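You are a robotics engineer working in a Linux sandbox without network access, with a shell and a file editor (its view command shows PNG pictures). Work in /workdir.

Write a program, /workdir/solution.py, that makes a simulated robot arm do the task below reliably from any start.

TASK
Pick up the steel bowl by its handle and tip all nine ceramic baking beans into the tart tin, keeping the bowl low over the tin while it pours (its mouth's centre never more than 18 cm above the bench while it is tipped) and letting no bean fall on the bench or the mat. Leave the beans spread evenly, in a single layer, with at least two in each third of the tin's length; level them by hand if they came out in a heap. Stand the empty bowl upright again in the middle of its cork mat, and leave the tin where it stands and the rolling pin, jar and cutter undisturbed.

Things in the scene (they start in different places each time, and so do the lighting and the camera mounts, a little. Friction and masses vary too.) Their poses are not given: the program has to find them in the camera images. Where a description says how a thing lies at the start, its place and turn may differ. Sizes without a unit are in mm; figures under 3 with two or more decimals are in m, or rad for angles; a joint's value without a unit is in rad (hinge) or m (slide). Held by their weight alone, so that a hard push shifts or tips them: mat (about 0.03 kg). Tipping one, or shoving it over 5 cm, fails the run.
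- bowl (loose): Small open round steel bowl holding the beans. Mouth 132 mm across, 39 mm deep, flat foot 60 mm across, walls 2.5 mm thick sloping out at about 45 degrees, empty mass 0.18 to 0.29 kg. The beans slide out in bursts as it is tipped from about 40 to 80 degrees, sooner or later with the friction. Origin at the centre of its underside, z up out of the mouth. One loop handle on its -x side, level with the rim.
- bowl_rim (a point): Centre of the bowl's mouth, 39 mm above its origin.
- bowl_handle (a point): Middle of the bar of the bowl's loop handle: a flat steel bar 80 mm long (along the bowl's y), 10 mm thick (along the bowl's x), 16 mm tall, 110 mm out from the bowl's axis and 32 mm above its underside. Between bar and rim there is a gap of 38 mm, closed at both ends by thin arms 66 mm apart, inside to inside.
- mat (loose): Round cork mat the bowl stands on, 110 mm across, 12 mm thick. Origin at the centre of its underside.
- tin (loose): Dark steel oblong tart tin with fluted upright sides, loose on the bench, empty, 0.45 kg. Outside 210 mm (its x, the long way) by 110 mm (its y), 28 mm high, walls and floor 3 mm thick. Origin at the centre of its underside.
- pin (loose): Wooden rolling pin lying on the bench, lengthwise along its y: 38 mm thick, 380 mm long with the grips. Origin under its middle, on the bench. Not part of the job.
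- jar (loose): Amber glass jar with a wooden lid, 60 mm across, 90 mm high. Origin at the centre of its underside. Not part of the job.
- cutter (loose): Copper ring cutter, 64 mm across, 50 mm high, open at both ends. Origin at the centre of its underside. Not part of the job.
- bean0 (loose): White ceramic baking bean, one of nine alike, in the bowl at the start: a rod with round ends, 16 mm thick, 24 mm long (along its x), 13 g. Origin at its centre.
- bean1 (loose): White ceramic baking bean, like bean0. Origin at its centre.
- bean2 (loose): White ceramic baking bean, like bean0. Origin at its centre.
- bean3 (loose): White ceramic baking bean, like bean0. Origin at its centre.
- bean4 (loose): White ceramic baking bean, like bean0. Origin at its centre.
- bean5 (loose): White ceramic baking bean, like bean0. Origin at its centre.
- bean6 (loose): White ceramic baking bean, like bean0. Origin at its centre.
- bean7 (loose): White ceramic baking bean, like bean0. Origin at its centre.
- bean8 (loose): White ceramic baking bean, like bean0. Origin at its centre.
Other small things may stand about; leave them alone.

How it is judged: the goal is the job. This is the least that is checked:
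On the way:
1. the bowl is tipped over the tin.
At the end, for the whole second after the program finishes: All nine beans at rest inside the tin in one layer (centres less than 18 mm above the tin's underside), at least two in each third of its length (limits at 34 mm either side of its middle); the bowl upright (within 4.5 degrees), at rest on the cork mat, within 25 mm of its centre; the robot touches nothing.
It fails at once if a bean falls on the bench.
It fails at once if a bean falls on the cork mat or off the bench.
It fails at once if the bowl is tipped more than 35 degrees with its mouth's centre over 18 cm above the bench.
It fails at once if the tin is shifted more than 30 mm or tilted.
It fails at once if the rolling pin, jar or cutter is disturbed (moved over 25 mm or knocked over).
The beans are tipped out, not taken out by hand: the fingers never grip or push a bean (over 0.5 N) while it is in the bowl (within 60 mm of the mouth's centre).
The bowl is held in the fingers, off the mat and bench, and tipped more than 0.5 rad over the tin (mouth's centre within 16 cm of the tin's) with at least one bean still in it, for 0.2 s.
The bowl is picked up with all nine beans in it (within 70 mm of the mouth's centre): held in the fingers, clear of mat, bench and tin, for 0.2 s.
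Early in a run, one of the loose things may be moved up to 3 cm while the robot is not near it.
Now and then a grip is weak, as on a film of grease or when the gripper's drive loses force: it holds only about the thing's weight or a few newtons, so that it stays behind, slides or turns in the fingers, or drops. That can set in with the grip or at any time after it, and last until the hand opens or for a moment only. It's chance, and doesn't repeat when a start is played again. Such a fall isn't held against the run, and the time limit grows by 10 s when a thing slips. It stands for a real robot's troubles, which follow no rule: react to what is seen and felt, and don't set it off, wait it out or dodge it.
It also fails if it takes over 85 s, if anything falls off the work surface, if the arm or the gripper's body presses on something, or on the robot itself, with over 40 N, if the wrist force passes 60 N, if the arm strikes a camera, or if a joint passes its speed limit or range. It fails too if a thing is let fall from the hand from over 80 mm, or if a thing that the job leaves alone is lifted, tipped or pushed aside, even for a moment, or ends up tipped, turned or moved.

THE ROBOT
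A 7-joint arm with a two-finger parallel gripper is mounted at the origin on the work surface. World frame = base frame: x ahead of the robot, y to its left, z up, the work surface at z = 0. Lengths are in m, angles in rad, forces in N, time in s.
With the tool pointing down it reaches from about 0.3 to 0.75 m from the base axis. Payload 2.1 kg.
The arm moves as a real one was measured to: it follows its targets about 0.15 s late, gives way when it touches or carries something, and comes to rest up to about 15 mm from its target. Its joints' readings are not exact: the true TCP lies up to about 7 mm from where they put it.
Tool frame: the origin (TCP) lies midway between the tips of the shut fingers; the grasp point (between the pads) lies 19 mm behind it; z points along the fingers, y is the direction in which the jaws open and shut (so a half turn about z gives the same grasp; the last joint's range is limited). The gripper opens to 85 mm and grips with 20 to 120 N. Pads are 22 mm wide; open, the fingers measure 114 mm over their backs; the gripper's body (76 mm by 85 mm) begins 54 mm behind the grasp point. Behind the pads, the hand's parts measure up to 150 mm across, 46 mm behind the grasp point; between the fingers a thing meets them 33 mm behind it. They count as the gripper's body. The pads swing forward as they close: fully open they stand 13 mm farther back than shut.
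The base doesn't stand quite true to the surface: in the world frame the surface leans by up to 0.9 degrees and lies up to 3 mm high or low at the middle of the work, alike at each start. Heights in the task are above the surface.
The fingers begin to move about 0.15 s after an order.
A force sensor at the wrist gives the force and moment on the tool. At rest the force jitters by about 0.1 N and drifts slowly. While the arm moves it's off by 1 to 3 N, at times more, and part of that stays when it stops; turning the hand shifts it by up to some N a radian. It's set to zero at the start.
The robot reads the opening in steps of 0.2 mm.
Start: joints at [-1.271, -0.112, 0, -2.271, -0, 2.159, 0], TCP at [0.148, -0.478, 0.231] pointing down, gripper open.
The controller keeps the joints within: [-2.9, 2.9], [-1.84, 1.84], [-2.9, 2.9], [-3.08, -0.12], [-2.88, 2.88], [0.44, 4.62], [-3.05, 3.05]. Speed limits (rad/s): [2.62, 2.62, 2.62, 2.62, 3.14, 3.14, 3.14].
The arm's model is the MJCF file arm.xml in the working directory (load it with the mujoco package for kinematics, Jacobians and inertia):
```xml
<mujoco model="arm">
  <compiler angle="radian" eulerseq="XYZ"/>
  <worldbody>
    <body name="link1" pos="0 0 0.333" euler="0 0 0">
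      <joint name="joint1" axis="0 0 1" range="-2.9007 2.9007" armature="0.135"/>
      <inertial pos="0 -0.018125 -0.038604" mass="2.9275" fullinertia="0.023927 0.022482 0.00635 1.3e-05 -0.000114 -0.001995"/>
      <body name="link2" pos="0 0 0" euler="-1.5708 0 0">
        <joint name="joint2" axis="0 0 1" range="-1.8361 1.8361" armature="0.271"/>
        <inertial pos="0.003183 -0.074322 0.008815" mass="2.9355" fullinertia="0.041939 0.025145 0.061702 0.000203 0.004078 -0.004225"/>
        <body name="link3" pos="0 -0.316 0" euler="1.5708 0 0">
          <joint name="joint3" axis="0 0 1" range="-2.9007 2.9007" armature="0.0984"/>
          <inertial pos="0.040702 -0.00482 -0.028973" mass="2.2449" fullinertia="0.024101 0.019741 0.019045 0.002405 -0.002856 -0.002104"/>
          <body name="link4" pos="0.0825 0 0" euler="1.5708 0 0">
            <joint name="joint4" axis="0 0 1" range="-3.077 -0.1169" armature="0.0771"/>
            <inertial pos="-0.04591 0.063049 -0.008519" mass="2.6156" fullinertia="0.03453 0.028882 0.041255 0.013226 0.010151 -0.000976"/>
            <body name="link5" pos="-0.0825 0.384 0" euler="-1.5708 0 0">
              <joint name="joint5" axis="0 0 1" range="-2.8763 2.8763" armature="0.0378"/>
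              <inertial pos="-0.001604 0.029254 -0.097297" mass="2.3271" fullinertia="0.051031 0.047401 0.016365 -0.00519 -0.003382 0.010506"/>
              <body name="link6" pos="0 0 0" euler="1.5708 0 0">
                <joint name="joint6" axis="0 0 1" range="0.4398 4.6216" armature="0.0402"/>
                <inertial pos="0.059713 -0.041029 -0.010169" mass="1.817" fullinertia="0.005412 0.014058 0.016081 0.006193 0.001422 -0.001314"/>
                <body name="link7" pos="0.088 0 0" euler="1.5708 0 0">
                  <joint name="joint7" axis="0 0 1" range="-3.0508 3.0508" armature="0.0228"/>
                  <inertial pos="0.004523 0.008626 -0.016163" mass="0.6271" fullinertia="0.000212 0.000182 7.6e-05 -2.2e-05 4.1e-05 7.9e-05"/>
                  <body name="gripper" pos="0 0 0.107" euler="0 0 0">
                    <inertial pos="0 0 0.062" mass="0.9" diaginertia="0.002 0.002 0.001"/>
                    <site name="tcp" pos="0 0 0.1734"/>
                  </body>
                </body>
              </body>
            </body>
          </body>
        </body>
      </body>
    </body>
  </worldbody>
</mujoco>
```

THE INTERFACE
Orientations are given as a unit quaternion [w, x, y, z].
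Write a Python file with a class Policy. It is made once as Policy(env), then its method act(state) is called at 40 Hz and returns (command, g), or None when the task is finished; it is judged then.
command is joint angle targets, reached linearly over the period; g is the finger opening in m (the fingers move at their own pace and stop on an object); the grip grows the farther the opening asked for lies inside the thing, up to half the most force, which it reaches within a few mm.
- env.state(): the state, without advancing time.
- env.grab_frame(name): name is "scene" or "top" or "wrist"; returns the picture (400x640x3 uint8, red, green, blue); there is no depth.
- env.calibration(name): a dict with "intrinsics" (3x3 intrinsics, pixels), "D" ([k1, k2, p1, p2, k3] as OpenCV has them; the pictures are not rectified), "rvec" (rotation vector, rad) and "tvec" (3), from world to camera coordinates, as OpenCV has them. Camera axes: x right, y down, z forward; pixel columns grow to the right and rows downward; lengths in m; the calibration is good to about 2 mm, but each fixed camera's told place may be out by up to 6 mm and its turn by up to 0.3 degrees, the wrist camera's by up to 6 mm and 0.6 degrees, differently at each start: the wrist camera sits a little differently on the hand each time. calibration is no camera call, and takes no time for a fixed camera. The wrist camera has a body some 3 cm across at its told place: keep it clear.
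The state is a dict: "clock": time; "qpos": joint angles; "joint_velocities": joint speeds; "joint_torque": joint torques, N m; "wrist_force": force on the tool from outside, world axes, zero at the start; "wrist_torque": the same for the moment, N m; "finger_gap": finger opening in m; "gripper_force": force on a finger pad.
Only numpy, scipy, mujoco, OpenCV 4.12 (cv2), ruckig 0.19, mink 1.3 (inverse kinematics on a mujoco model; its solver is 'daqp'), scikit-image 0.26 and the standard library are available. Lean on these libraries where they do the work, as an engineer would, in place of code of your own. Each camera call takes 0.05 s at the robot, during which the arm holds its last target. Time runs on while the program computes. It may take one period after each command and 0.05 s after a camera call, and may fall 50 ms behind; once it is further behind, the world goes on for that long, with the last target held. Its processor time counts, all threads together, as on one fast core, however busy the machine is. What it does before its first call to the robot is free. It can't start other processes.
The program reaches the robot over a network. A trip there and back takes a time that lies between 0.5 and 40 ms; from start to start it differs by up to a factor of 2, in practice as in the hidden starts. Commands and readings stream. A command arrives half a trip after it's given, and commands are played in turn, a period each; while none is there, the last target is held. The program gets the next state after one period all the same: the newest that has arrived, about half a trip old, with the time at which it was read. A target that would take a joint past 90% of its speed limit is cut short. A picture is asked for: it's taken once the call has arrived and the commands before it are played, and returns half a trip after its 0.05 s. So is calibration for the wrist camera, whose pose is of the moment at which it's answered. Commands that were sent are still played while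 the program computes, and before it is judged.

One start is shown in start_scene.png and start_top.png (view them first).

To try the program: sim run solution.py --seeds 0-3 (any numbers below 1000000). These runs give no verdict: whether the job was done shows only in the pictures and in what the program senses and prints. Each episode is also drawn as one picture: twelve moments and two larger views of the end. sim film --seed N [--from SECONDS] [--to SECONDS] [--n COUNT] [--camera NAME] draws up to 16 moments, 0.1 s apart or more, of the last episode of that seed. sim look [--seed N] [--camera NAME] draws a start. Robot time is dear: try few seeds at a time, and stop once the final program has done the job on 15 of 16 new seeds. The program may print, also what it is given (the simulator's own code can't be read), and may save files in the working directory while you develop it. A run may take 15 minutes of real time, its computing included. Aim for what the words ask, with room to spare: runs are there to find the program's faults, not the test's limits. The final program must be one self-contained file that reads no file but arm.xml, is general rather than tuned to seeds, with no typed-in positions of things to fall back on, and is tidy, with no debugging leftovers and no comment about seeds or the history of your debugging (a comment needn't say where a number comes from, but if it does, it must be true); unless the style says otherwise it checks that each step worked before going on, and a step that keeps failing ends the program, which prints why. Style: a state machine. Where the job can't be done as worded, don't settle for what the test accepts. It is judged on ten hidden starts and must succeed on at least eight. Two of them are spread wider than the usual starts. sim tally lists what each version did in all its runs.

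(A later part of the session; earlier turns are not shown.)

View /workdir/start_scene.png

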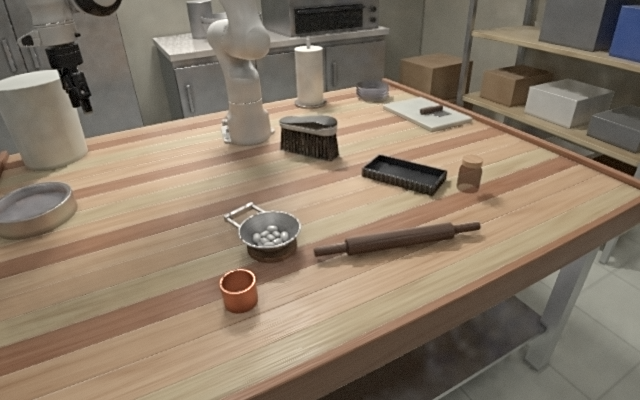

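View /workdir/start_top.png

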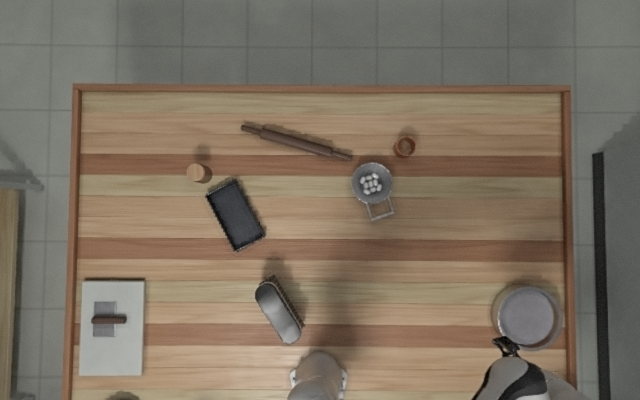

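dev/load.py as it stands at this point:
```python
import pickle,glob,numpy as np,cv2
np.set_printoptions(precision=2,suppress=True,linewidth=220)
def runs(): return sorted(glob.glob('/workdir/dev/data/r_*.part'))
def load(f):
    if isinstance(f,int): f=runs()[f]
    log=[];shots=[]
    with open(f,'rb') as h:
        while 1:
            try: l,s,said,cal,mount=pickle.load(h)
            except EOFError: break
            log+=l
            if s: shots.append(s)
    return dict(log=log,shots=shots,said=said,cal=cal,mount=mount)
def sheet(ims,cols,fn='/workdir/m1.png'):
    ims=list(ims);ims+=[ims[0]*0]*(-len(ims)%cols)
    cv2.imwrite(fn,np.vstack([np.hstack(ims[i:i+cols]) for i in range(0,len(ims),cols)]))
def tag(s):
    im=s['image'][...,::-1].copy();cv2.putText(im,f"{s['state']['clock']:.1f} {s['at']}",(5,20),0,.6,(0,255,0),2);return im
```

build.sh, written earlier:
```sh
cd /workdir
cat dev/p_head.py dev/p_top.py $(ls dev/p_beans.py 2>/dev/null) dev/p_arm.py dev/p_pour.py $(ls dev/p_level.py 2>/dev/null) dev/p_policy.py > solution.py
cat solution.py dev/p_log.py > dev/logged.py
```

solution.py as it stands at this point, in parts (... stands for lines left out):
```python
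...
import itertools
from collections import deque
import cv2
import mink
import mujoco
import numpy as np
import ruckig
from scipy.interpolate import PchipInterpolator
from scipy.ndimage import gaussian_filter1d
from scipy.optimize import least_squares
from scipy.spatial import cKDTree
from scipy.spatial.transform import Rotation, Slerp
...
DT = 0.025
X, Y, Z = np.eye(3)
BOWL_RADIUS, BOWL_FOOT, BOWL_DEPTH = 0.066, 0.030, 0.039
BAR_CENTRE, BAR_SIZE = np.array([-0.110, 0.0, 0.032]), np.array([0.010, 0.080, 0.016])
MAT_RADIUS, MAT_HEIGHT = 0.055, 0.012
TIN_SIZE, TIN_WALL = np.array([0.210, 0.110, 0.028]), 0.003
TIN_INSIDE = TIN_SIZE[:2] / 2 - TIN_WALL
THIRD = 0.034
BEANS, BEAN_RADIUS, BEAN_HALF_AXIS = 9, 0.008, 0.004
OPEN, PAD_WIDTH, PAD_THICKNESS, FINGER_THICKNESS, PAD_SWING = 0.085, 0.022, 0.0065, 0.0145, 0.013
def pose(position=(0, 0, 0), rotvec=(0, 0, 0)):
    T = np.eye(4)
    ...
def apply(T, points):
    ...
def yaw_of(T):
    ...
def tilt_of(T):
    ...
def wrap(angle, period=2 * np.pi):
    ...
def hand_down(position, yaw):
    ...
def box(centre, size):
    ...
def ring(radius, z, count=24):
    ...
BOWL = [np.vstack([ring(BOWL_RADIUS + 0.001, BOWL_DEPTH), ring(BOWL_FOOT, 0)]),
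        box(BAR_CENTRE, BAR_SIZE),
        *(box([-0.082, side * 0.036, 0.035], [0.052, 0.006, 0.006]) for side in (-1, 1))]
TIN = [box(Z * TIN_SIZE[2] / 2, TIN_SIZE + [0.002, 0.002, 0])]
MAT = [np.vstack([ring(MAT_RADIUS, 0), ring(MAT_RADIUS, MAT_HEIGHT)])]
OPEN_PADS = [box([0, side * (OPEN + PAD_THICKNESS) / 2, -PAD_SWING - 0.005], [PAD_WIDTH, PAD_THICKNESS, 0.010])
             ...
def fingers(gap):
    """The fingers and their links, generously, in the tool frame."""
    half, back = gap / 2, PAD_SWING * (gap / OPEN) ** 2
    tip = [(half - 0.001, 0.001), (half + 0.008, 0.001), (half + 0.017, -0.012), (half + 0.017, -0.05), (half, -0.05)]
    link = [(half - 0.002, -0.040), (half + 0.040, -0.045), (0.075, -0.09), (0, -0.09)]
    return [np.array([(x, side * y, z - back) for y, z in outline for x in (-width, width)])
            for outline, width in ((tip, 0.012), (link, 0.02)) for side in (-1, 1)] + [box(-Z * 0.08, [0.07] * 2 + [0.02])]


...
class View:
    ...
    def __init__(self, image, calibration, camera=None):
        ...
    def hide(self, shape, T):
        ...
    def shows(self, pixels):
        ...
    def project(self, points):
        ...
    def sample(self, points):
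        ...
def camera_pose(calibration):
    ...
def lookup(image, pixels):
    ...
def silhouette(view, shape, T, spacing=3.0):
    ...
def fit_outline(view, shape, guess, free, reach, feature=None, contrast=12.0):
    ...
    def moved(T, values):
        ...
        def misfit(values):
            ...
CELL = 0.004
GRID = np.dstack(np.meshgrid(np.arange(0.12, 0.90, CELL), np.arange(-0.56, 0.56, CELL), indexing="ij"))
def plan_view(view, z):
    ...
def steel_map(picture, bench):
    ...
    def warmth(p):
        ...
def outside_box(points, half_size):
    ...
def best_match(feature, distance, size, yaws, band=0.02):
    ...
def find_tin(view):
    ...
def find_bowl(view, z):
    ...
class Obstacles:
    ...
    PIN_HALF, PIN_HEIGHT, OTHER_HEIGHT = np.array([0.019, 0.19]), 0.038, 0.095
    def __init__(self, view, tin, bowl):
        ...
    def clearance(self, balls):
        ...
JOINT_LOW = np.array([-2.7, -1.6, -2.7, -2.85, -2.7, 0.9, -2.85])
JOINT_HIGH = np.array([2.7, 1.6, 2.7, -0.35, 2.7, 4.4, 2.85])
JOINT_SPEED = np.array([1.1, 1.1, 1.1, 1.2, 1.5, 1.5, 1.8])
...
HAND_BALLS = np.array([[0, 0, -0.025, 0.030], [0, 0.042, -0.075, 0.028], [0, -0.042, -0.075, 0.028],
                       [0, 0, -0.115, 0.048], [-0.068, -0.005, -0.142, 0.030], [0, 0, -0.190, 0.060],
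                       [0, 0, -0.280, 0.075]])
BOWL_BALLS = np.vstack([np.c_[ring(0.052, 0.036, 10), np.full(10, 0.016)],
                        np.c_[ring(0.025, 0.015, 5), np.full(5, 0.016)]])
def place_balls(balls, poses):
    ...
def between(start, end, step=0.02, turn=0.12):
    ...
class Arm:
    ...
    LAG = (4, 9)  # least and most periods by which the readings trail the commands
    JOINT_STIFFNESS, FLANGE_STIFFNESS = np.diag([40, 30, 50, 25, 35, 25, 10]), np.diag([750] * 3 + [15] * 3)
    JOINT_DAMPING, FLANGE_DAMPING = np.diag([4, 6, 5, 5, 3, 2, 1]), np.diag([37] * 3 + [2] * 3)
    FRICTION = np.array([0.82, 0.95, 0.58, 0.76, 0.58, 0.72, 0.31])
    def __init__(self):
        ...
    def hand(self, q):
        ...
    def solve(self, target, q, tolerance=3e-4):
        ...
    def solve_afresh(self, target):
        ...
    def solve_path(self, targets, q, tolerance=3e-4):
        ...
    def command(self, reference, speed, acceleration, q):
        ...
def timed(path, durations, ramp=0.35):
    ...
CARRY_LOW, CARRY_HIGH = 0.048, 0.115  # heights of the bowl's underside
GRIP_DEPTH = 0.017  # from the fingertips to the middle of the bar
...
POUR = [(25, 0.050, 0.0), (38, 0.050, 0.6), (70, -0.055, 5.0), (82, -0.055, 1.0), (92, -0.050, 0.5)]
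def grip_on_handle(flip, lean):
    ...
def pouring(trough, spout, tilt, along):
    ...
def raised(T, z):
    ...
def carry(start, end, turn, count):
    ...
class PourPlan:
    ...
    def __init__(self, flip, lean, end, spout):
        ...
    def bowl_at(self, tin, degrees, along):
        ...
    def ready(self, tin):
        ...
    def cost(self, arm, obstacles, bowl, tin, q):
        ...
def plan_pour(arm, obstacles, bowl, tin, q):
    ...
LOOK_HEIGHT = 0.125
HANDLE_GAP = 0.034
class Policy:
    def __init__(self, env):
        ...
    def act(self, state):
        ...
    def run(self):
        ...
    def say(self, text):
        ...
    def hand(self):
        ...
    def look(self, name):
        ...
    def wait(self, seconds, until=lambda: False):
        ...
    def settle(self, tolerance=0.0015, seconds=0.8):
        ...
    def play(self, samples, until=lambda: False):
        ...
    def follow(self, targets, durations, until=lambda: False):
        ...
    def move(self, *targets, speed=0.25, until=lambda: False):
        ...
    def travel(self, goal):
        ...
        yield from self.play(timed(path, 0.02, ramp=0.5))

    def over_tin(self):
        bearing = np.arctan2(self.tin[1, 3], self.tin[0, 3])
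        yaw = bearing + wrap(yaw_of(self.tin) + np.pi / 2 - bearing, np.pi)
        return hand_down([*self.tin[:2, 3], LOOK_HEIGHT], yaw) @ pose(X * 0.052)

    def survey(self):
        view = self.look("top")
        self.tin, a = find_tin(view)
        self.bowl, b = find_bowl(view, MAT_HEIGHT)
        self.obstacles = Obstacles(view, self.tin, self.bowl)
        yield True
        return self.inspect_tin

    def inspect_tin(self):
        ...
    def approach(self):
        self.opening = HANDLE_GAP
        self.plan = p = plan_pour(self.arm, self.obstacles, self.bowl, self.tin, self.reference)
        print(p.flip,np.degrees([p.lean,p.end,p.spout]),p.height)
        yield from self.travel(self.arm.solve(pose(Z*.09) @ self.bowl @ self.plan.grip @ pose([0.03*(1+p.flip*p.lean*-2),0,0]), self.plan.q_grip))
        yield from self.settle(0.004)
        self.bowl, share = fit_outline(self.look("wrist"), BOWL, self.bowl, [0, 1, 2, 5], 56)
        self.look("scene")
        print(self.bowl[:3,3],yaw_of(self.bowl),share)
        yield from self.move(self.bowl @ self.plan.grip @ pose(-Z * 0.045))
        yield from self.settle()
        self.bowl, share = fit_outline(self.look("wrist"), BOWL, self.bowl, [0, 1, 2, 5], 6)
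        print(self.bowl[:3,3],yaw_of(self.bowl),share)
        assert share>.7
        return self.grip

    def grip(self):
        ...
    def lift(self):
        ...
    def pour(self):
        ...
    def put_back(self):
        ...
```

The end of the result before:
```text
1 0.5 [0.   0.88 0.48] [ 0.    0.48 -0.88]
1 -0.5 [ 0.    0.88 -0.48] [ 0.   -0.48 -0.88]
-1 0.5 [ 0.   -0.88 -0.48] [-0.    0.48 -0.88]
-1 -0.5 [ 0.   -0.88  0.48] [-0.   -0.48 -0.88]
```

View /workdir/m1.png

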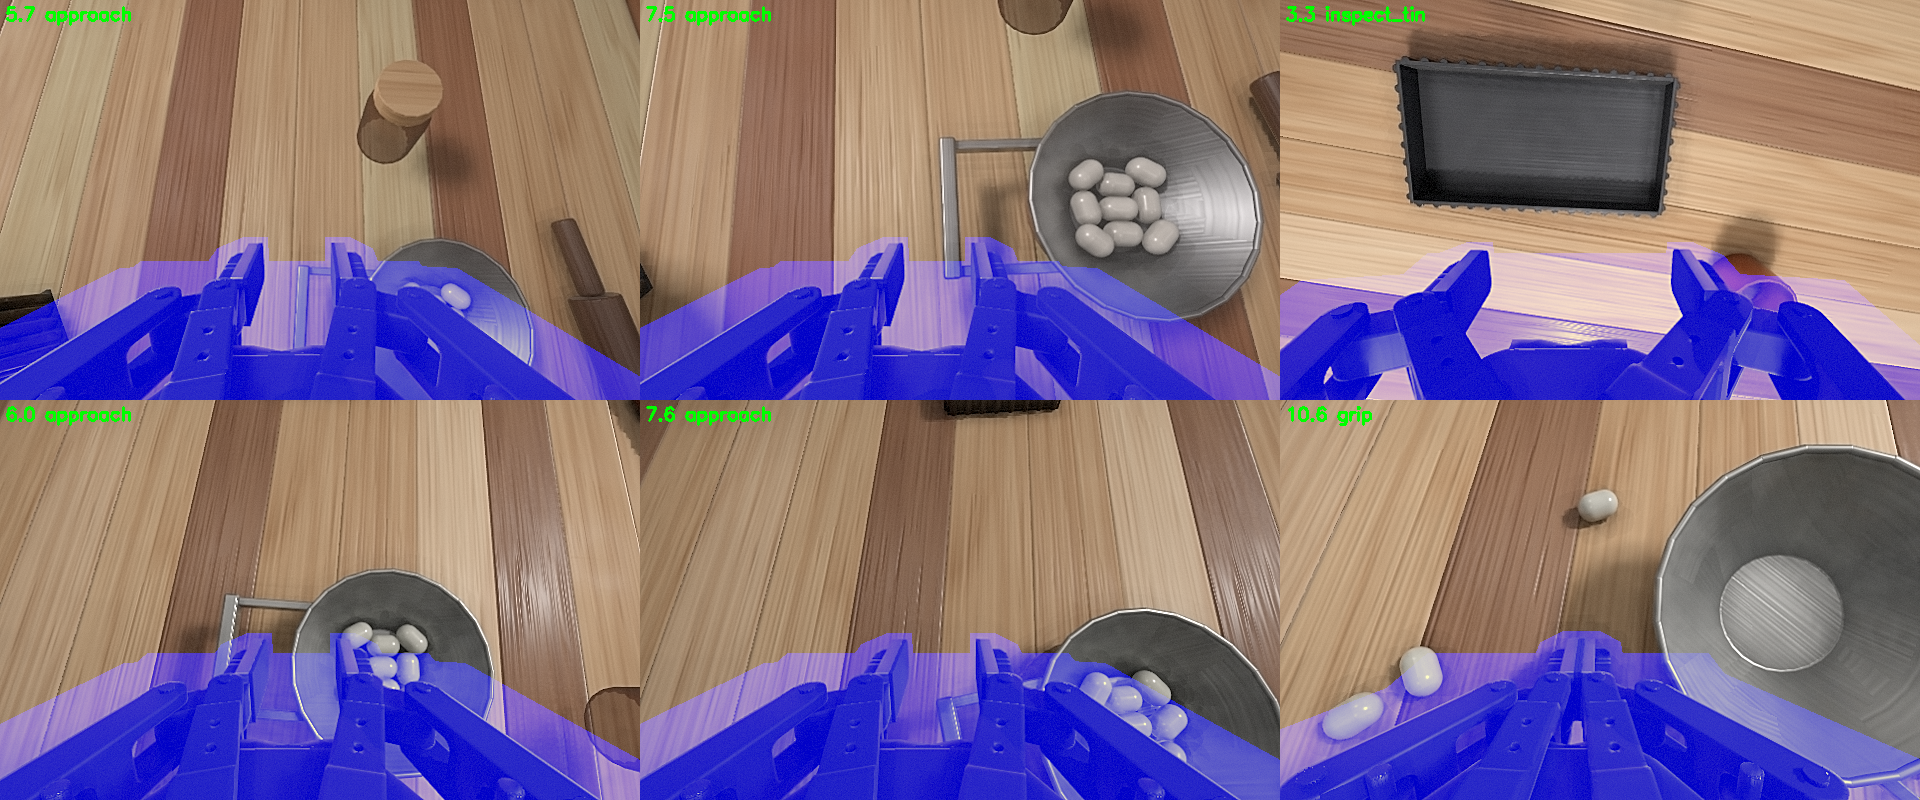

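```bash
cd /workdir; python - <<'E'
s=open('dev/p_head.py').read()
s=s.replace("(link, 0.02))","(link, 0.013))").replace("link = [(half - 0.002, -0.040), (half + 0.040, -0.045), (0.075, -0.09), (0, -0.09)]","link = [(half - 0.002, -0.040), (half + 0.036, -0.045), (0.070, -0.10), (0, -0.10)]").replace("box(-Z * 0.08, [0.07] * 2 + [0.02])","box(-Z * 0.085, [0.05, 0.07, 0.02])")
open('dev/p_head.py','w').write(s)
s=open('dev/p_policy.py').read()
s=s.replace("pose(Z*.09) @ self.bowl @ self.plan.grip @ pose([0.03*(1+p.flip*p.lean*-2),0,0]), self.plan.q_grip)","self.over_bowl(), self.plan.q_grip)")
s=s.replace("    def survey(self):",'''    def over_bowl(self):
        """The hand turned as it will grip, drawn back to where the fingers leave the camera a clear view."""
        beside = self.bowl @ self.plan.grip @ pose(X * 0.04)
        return beside @ pose(Z * (LOOK_HEIGHT - beside[2, 3]) / beside[2, 2])

    def survey(self):''')
open('dev/p_policy.py','w').write(s)
E
sh dev/build.sh; sim run dev/logged.py --seeds 1
cat > dev/sh.py <<'E'
from load import *
import sys
exec(open('/workdir/solution.py').read())
k=int(sys.argv[1]);D=load(k)
S=[s for s in D['shots'] if s['name'] in sys.argv[2].split(',')]
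if len(sys.argv)>3: S=eval('S['+sys.argv[3]+']')
sheet([tag(s) for s in S],3)
E
cat > dev/lg.py <<'E'
from load import *
import sys
exec(open('/workdir/solution.py').read())
arm=Arm();D=load(int(sys.argv[1]));a,b,n=map(float,sys.argv[2:5]);L=D['log']
for i in range(6,len(L),int(n)):
    l=L[i]
    if a<=l[0]<=b:
        H=arm.hand(l[1]);E=arm.hand(L[i-6][6])
        print(f'{l[0]:.2f}',(H[:3,3]*1000).round(0),((E-H)[:3,3]*1000).round(1),f'{np.degrees(Rotation.from_matrix(E[:3,:3].T@H[:3,:3]).magnitude()):.1f}',l[2].round(1),(H[:3,:3].T@l[3]).round(2),f'{l[4]*1000:.1f} {l[5]:.0f}')
E
python dev/sh.py -1 wrist;python dev/lg.py -1 0 40 12
```

View /workdir/m1.png

```text
seed 1: ran (35.98 s, 0.43 s of it while the program computed)
  peaks (forces smoothed over 0.04 s; joint_speed as a share of its limit): {'wrist_N': 4.51, 'joint_speed': 0.6}
  printed:
    dev/data/r_1799218189.877.pkl
      0.0 s  survey
      0.3 s  inspect_tin
    [ 0.0034  0.0045 -0.0021] 0.6136363636363636 [ 0.4945 -0.1169  0.0026] 0.9257950530035336
      2.8 s  approach
    -1 [30.  0. 60.] 0.048
    [0.6325 0.1734 0.0069] -0.0520164137477384 0.9854014598540146
    [0.6328 0.1749 0.0102] -0.04845855511707164 0.9356913183279743
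      6.8 s  grip
      8.8 s  lift
    [0.634  0.177  0.0494] 0.5462438467471538 0.8701923076923077
     13.7 s  pour
     24.8 s  put_back
    [0.6315 0.1745 0.0092] -0.04634943683424592 0.9959349593495935
seed 1 drawn, picture: /workdir/pics/film_8_1.png
1 run
0.42 [ 148. -478.  230.] [ 0. -0.  0.] 0.0 [0.2 0.2 0.1] [-0.  0. -0.] 85.3 0
0.72 [ 173. -471.  222.] [-1.6 -0.9  3.6] 0.4 [-1.3 -0.6 -0.8] [-0.16  0.    0.01] 85.0 0
1.02 [ 283. -428.  204.] [-4.  -0.8  1.6] 0.8 [-0.1 -1.6  0.9] [-0.11  0.04 -0.  ] 85.0 0
1.32 [ 413. -322.  174.] [-2.  -1.   1.3] 0.5 [ 1.  -0.3  1.1] [-0.05  0.02 -0.02] 85.0 0
1.62 [ 502. -180.  145.] [-0.5 -0.2 -0.3] 0.0 [ 0.6  3.7 -1.3] [ 0.08  0.07 -0.03] 85.0 0
1.92 [529. -87. 129.] [ 1.5  2.6 -1.3] 0.8 [0.5 3.2 0.2] [ 0.15  0.06 -0.03] 85.0 0
2.22 [530. -79. 127.] [ 2.5  6.6 -1.8] 1.4 [-0.2  0.7 -0.3] [ 0.01 -0.09 -0.02] 85.0 0
2.52 [531. -74. 126.] [ 1.9  1.3 -1.2] 0.7 [-0.2  1.5  0.1] [ 0.05 -0.05 -0.02] 85.0 0
3.17 [531. -73. 126.] [ 1.1  1.8 -0.8] 0.1 [0.1 1.1 0. ] [ 0.   -0.08 -0.02] 71.6 0
3.48 [530. -48. 122.] [-1.2  0.3 -0.3] 0.7 [0.7 1.  0.1] [-0.11 -0.08 -0.02] 34.0 0
3.77 [523.   2. 117.] [-1.3  0.2  0.7] 0.8 [ 0.8  0.8 -0. ] [-0.27  0.08 -0.  ] 34.0 0
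4.08 [518.  53. 119.] [-1.1  0.5  0.8] 0.2 [ 0.   0.4 -0.4] [-0.24  0.41  0.  ] 34.0 0
4.38 [515.  88. 122.] [-0.8  1.2  1.4] 0.9 [ 0.2 -0.2  0.2] [-0.05  0.61 -0.01] 34.0 0
4.92 [515.  95. 124.] [-1.4  2.2  1.4] 1.4 [-0.1 -0.3 -0.5] [ 0.    0.67 -0.01] 34.0 0
5.22 [514. 101. 122.] [ 0.7 -0.3  0.3] 1.1 [-0.3 -0.7  0.2] [-0.01  0.68 -0.01] 34.0 0
5.52 [517. 137.  89.] [ 2.1  0.  -0.2] 0.6 [-0.2 -0.1 -0.1] [ 0.02  0.68 -0.02] 34.0 0
5.82 [520. 162.  66.] [ 1.3  1.9 -1.9] 0.3 [-0.3  0.2 -1. ] [ 0.04  0.64 -0.01] 34.0 0
6.12 [520. 163.  65.] [ 1.4  2.4 -2.1] 0.3 [-0.3 -0.2 -0.4] [ 0.02  0.67 -0.01] 34.0 0
6.42 [520. 164.  64.] [ 1.5  1.6 -0.8] 0.3 [-0.4 -0.3 -0.4] [ 0.03  0.68 -0.01] 34.0 0
6.82 [521. 164.  64.] [ 1.2  0.9 -0.8] 0.2 [-0.2 -0.2 -0.6] [ 0.02  0.68 -0.01] 34.0 0
7.12 [522. 166.  62.] [-0.4  0.2  0.1] 0.1 [-0.7 -0.2  0.2] [ 0.03  0.68 -0.01] 34.0 0
7.42 [524. 177.  46.] [-1.7 -2.2  2. ] 0.6 [-0.4 -0.5 -0.5] [ 0.04  0.67 -0.01] 34.0 0
7.72 [524. 188.  29.] [-0.7 -1.3  1.7] 0.8 [-0.1 -0.1 -0.3] [ 0.04  0.67 -0.01] 34.0 0
8.02 [523. 189.  27.] [0.  0.1 0.7] 0.4 [-0.1 -0.3 -0.1] [ 0.03  0.67 -0.02] 34.0 0
8.32 [523. 189.  27.] [0.  0.1 0.7] 0.3 [-0.3 -0.4 -0.4] [ 0.03  0.67 -0.02] 12.0 0
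8.62 [523. 189.  27.] [-0.   0.1  0.7] 0.3 [-1.1 -0.8  0.2] [-0.15  0.74  0.02] 9.0 62
9.01 [523. 189.  27.] [-0.1  0.1  0.9] 0.2 [-1.6 -0.9 -0.6] [-0.29  0.83  0.04] 9.0 62
9.31 [524. 190.  34.] [-0.7 -1.1  5.6] 0.3 [-0.2 -0.1 -5.1] [-0.31  1.23  0.18] 9.0 61
9.61 [525. 190.  57.] [-1.4 -1.2  4.6] 0.4 [-0.3 -0.2 -3.7] [-0.26  1.18  0.16] 9.0 61
9.91 [524. 190.  63.] [-0.5 -0.9  4.7] 0.2 [-0.4 -0.3 -4.4] [-0.28  1.18  0.17] 9.0 61
10.21 [524. 189.  66.] [-0.8 -0.4  2.2] 0.2 [-0.1 -0.4 -4.1] [-0.29  1.22  0.17] 9.0 61
10.65 [524. 188.  67.] [-0.4 -0.   1.2] 0.1 [-0.1  0.5 -4.4] [-0.27  1.12  0.16] 9.0 61
10.95 [516. 157.  67.] [1.9 1.7 0.6] 0.6 [ 0.2  1.1 -3.3] [-0.26  1.11  0.16] 9.0 61
11.25 [505.  98.  69.] [ 1.3  2.2 -1. ] 0.3 [ 0.5  0.1 -3.9] [-0.29  1.21  0.19] 9.0 61
11.55 [494.  41.  69.] [ 0.5  0.8 -1.5] 0.4 [ 0.1 -0.4 -3.5] [-0.3   1.17  0.17] 9.0 61
11.85 [484. -18.  68.] [-0.6  0.8 -0.1] 0.3 [-0.2  0.1 -3.5] [-0.31  1.21  0.18] 9.0 61
12.15 [473. -77.  68.] [-1.   0.3 -0.6] 0.2 [ 0.6  0.4 -4.7] [-0.31  1.17  0.18] 9.0 61
12.45 [ 461. -135.   68.] [-0.9  0.1 -0.3] 0.2 [ 0.8  0.5 -4. ] [-0.33  1.17  0.19] 9.0 61
12.75 [ 450. -193.   68.] [-1.1 -0.3 -0.1] 0.3 [-0.1 -0.8 -3.6] [-0.42  1.17  0.18] 9.0 61
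13.05 [ 445. -221.   68.] [-1.3 -1.9  0. ] 0.5 [ 0.5 -0.3 -4.1] [-0.46  1.23  0.19] 9.0 61
13.35 [ 445. -221.   68.] [-1.5 -2.6  0. ] 0.6 [ 0.6  0.6 -4.1] [-0.36  1.16  0.18] 9.0 61
13.93 [ 444. -222.   68.] [-0.4 -1.2 -0.2] 0.2 [ 0.7  0.5 -4.4] [-0.32  1.13  0.17] 9.0 61
14.22 [ 445. -226.   65.] [-0.5  0.7  1.6] 0.6 [ 0.6  0.  -4.1] [-0.23  1.01  0.15] 9.0 61
14.53 [ 442. -224.   80.] [ 1.1 -0.4  1. ] 0.9 [ 0.2  1.  -3.9] [0.04 0.52 0.07] 9.0 61
14.82 [ 439. -222.   89.] [2.4 1.3 1.9] 1.3 [ 0.7  0.1 -3.9] [0.19 0.23 0.03] 9.0 61
15.12 [ 437. -217.   96.] [1.4 1.6 1.6] 1.2 [ 0.2  0.7 -3.8] [ 0.34 -0.04 -0.02] 9.0 61
15.43 [ 438. -219.  100.] [1.1 2.2 1.3] 1.2 [ 0.6  0.3 -3.6] [ 0.39 -0.14 -0.04] 9.0 61
15.72 [ 440. -221.  102.] [1.  0.3 0.9] 0.8 [ 0.3  0.8 -4.1] [ 0.44 -0.23 -0.05] 9.0 61
16.02 [ 443. -224.  103.] [0.9 0.3 0.8] 0.6 [ 0.1  0.7 -3.7] [ 0.45 -0.29 -0.05] 9.0 61
16.32 [ 445. -227.  105.] [ 0.4 -0.3  1.1] 0.6 [ 0.6  1.  -3.8] [ 0.49 -0.37 -0.07] 9.0 61
16.62 [ 447. -231.  106.] [ 0.6 -0.2  0.5] 0.5 [ 0.4  0.8 -3.8] [ 0.51 -0.42 -0.08] 9.0 61
16.93 [ 449. -234.  109.] [ 0.8 -0.6  0.2] 0.5 [ 0.5  0.8 -3.8] [ 0.55 -0.49 -0.07] 9.0 61
17.23 [ 452. -237.  112.] [ 0.5 -0.3  0.4] 0.5 [ 0.3  1.  -3.8] [ 0.58 -0.56 -0.1 ] 9.0 64
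17.52 [ 453. -240.  115.] [ 0.7 -0.6  0.6] 0.5 [ 0.5  0.9 -3.4] [ 0.62 -0.64 -0.11] 9.0 64
17.82 [ 455. -244.  118.] [ 0.8 -0.4  0.6] 0.5 [ 0.4  1.1 -3.5] [ 0.64 -0.67 -0.1 ] 9.0 64
18.12 [ 457. -246.  120.] [ 0.6 -0.5  0.9] 0.5 [ 0.4  0.8 -3.1] [ 0.67 -0.73 -0.11] 9.0 64
18.43 [ 459. -249.  123.] [ 0.5 -0.6  0.5] 0.5 [ 0.1  1.  -3. ] [ 0.69 -0.8  -0.12] 9.0 65
18.73 [ 462. -252.  126.] [-0.2 -1.   0.9] 0.5 [ 0.4  0.5 -2.9] [ 0.7 -0.8 -0.1] 9.0 66
19.02 [ 464. -254.  127.] [-0.7 -1.6  1.5] 0.7 [ 0.1  0.8 -2.6] [ 0.71 -0.85 -0.11] 8.9 67
19.32 [ 466. -257.  130.] [-1.  -1.7  1.6] 0.8 [ 0.3  0.7 -2.7] [ 0.73 -0.92 -0.12] 8.9 67
19.62 [ 467. -260.  132.] [-0.2 -1.2  1. ] 0.6 [ 0.   0.9 -2.6] [ 0.76 -0.96 -0.11] 8.9 67
19.93 [ 468. -263.  135.] [ 0.4 -0.8  0.5] 0.6 [ 0.2  0.9 -3. ] [ 0.79 -1.02 -0.12] 8.9 67
20.23 [ 469. -265.  138.] [ 0.9 -0.9 -0. ] 0.5 [ 0.6  0.9 -2.1] [ 0.79 -1.   -0.12] 8.9 67
20.52 [ 464. -260.  141.] [ 2.9 -1.   0.5] 0.5 [ 0.3  1.2 -2.4] [ 0.82 -1.16 -0.14] 8.9 67
20.82 [ 462. -256.  144.] [0.9 0.  0.6] 0.5 [ 0.2  0.9 -2.4] [ 0.86 -1.23 -0.14] 8.9 67
21.12 [ 460. -251.  146.] [0.  0.3 1.3] 0.4 [ 0.3  1.1 -2.5] [ 0.89 -1.32 -0.14] 8.9 67
21.43 [ 454. -241.  149.] [0.1 0.3 0.8] 0.3 [ 0.2  1.1 -2.6] [ 0.92 -1.44 -0.15] 8.9 67
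21.73 [ 448. -232.  152.] [ 0.1  0.6 -0.4] 0.5 [-0.2  1.1 -2.3] [ 0.93 -1.51 -0.16] 8.9 67
22.02 [ 448. -232.  153.] [ 0.1  1.  -0.4] 0.7 [ 0.2  1.1 -2.5] [ 0.93 -1.5  -0.16] 8.9 67
22.32 [ 448. -232.  152.] [-0.   0.5 -0. ] 0.4 [ 0.2  1.3 -2.8] [ 0.94 -1.52 -0.16] 8.9 67
22.90 [ 448. -231.  152.] [-0.1  0.2  0.2] 0.4 [ 0.2  1.2 -2.4] [ 0.94 -1.52 -0.16] 8.9 67
23.20 [ 449. -233.  150.] [-0.1 -0.5  0.7] 0.6 [-0.   2.4 -3.3] [ 0.92 -1.5  -0.15] 8.9 67
23.50 [ 455. -246.  135.] [0.7 1.6 0.1] 0.7 [ 0.5  0.3 -2.4] [ 0.8  -0.97 -0.12] 8.9 67
23.80 [ 456. -250.  115.] [ 3.7 -0.3 -0.2] 0.6 [ 0.2  0.1 -2.5] [ 0.52 -0.62 -0.1 ] 8.9 67
24.10 [ 458. -249.   96.] [ 1.6 -1.8  1.7] 0.3 [-0.1  0.6 -1.9] [ 0.37 -0.05 -0.02] 8.9 67
24.40 [ 453. -238.   77.] [ 0.3 -1.5 -0.7] 0.5 [ 1.  -0.  -3.1] [0.07 0.58 0.05] 8.9 67
24.70 [ 444. -227.   69.] [ 0.   2.6 -2.2] 0.8 [ 0.8  0.4 -3.3] [-0.19  0.94  0.09] 8.9 67
25.00 [ 444. -226.   67.] [-0.8  3.1  0.5] 1.0 [ 0.9 -0.1 -2.9] [-0.26  1.01  0.12] 8.9 67
25.30 [ 450. -199.   66.] [-2.1 -1.1  1.5] 0.2 [ 0.7 -0.4 -3. ] [-0.34  1.03  0.11] 8.9 67
25.60 [ 462. -130.   67.] [-0.9 -1.4  0.7] 0.4 [ 0.5 -0.2 -3.1] [-0.21  1.03  0.11] 8.9 67
25.90 [475. -57.  67.] [ 0.3 -0.6  0.3] 0.2 [ 1.1  0.3 -3.4] [-0.22  1.02  0.11] 8.9 67
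26.20 [490.  17.  67.] [ 0.4 -0.5  0.8] 0.1 [ 0.8 -0.  -3.3] [-0.2   1.04  0.11] 8.9 67
26.50 [504.  90.  67.] [ 0.2 -0.3  0.7] 0.1 [ 0.3 -0.3 -4. ] [-0.18  1.06  0.11] 8.9 67
26.80 [518. 160.  67.] [0.5 0.4 0.4] 0.2 [-0.7  0.1 -2.8] [-0.15  0.96  0.1 ] 8.9 67
27.10 [522. 187.  70.] [ 1.1  1.8 -1.7] 0.5 [-0.1  0.  -3. ] [-0.15  1.    0.1 ] 8.9 67
27.50 [522. 186.  68.] [ 1.1  2.4 -0.8] 0.5 [-0.3 -0.6 -2.7] [-0.16  1.03  0.11] 8.9 67
27.80 [522. 188.  58.] [1.7 1.1 1. ] 0.5 [-0.5 -0.5 -3.1] [-0.17  1.04  0.11] 8.9 66
28.10 [523. 188.  46.] [ 0.5  1.1 -1.5] 0.4 [ 0.2 -0.1 -2.7] [-0.16  1.05  0.11] 8.9 66
28.40 [523. 189.  32.] [ 0.2  0.1 -2. ] 0.2 [-0.  -0.5 -3.4] [-0.16  1.05  0.1 ] 8.9 66
28.70 [523. 189.  28.] [ 0.7  0.2 -2.8] 0.2 [-0.1 -0.4 -2.9] [-0.12  1.    0.08] 8.9 67
29.00 [523. 189.  28.] [ 0.8  0.2 -2.4] 0.1 [-0.3 -0.4 -1.7] [-0.11  0.97  0.07] 8.9 67
29.30 [522. 188.  27.] [ 0.9  0.2 -2. ] 0.1 [-0.7 -0.4 -1.2] [-0.14  0.89  0.05] 8.9 67
29.60 [523. 189.  27.] [ 0.5  0.1 -1.7] 0.1 [-0.8 -0.5 -0.1] [-0.12  0.82  0.01] 8.9 67
29.90 [524. 189.  27.] [-0.4 -0.4 -1.6] 0.1 [-0.1 -0.3 -0.4] [ 0.04  0.67 -0.01] 34.0 0
30.20 [524. 188.  27.] [-0.4  0.  -0.6] 0.0 [-0.5  0.1 -1. ] [ 0.01  0.67 -0.01] 34.0 0
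30.50 [529. 174.  53.] [-6.7 -1.3  1.1] 1.1 [ 0.3 -0.2 -1.2] [ 0.02  0.67 -0.02] 34.0 0
30.80 [525. 148.  99.] [-3.6 -3.8  5.9] 0.9 [-0.3 -1.3  1. ] [ 0.    0.7  -0.01] 34.0 0
31.10 [524. 144. 107.] [-2.7 -5.1  7.3] 0.7 [ 0.1 -0.1 -0.8] [ 0.01  0.67 -0.01] 34.0 0
31.40 [523. 140. 111.] [-2.2 -0.9  3.3] 0.4 [-0.3 -0.5 -0.3] [ 0.01  0.69 -0.01] 34.0 0
31.88 [522. 140. 112.] [-1.1 -1.1  1.8] 0.2 [-0.4 -0.2 -0.5] [ 0.01  0.65 -0.01] 34.0 0
32.18 [523. 121. 111.] [0.7 2.  2. ] 0.5 [-0.6  0.3 -0.7] [-0.09  0.58 -0.01] 34.0 0
32.48 [530.  68. 112.] [-0.1  2.4  0.4] 0.9 [-0.6  0.5 -0.7] [-0.3   0.35 -0.  ] 34.0 0
32.78 [536.   2. 114.] [-0.4  1.   0.6] 0.4 [0.3 1.2 0.9] [-0.26  0.04 -0.01] 34.0 0
33.08 [538. -61. 121.] [-0.1 -0.2 -0. ] 0.5 [-0.1  0.1  0.5] [-0.11 -0.11 -0.02] 34.0 0
33.38 [539. -86. 124.] [ 0.1 -2.4  1. ] 1.4 [-0.1  0.8  0.1] [-0.03 -0.08 -0.02] 34.0 0
33.77 [539. -87. 124.] [ 0.1 -2.9  1.1] 1.5 [-0.   1.5 -0.1] [ 0.03 -0.07 -0.02] 34.0 0
34.08 [539. -88. 124.] [-0.2 -1.4  0.5] 0.9 [0.1 1.1 0.3] [ 0.03 -0.07 -0.03] 34.0 0
34.38 [539. -88. 125.] [-0.2 -1.2  0.4] 0.5 [-0.   1.1  0.1] [ 0.02 -0.07 -0.02] 34.0 0
```

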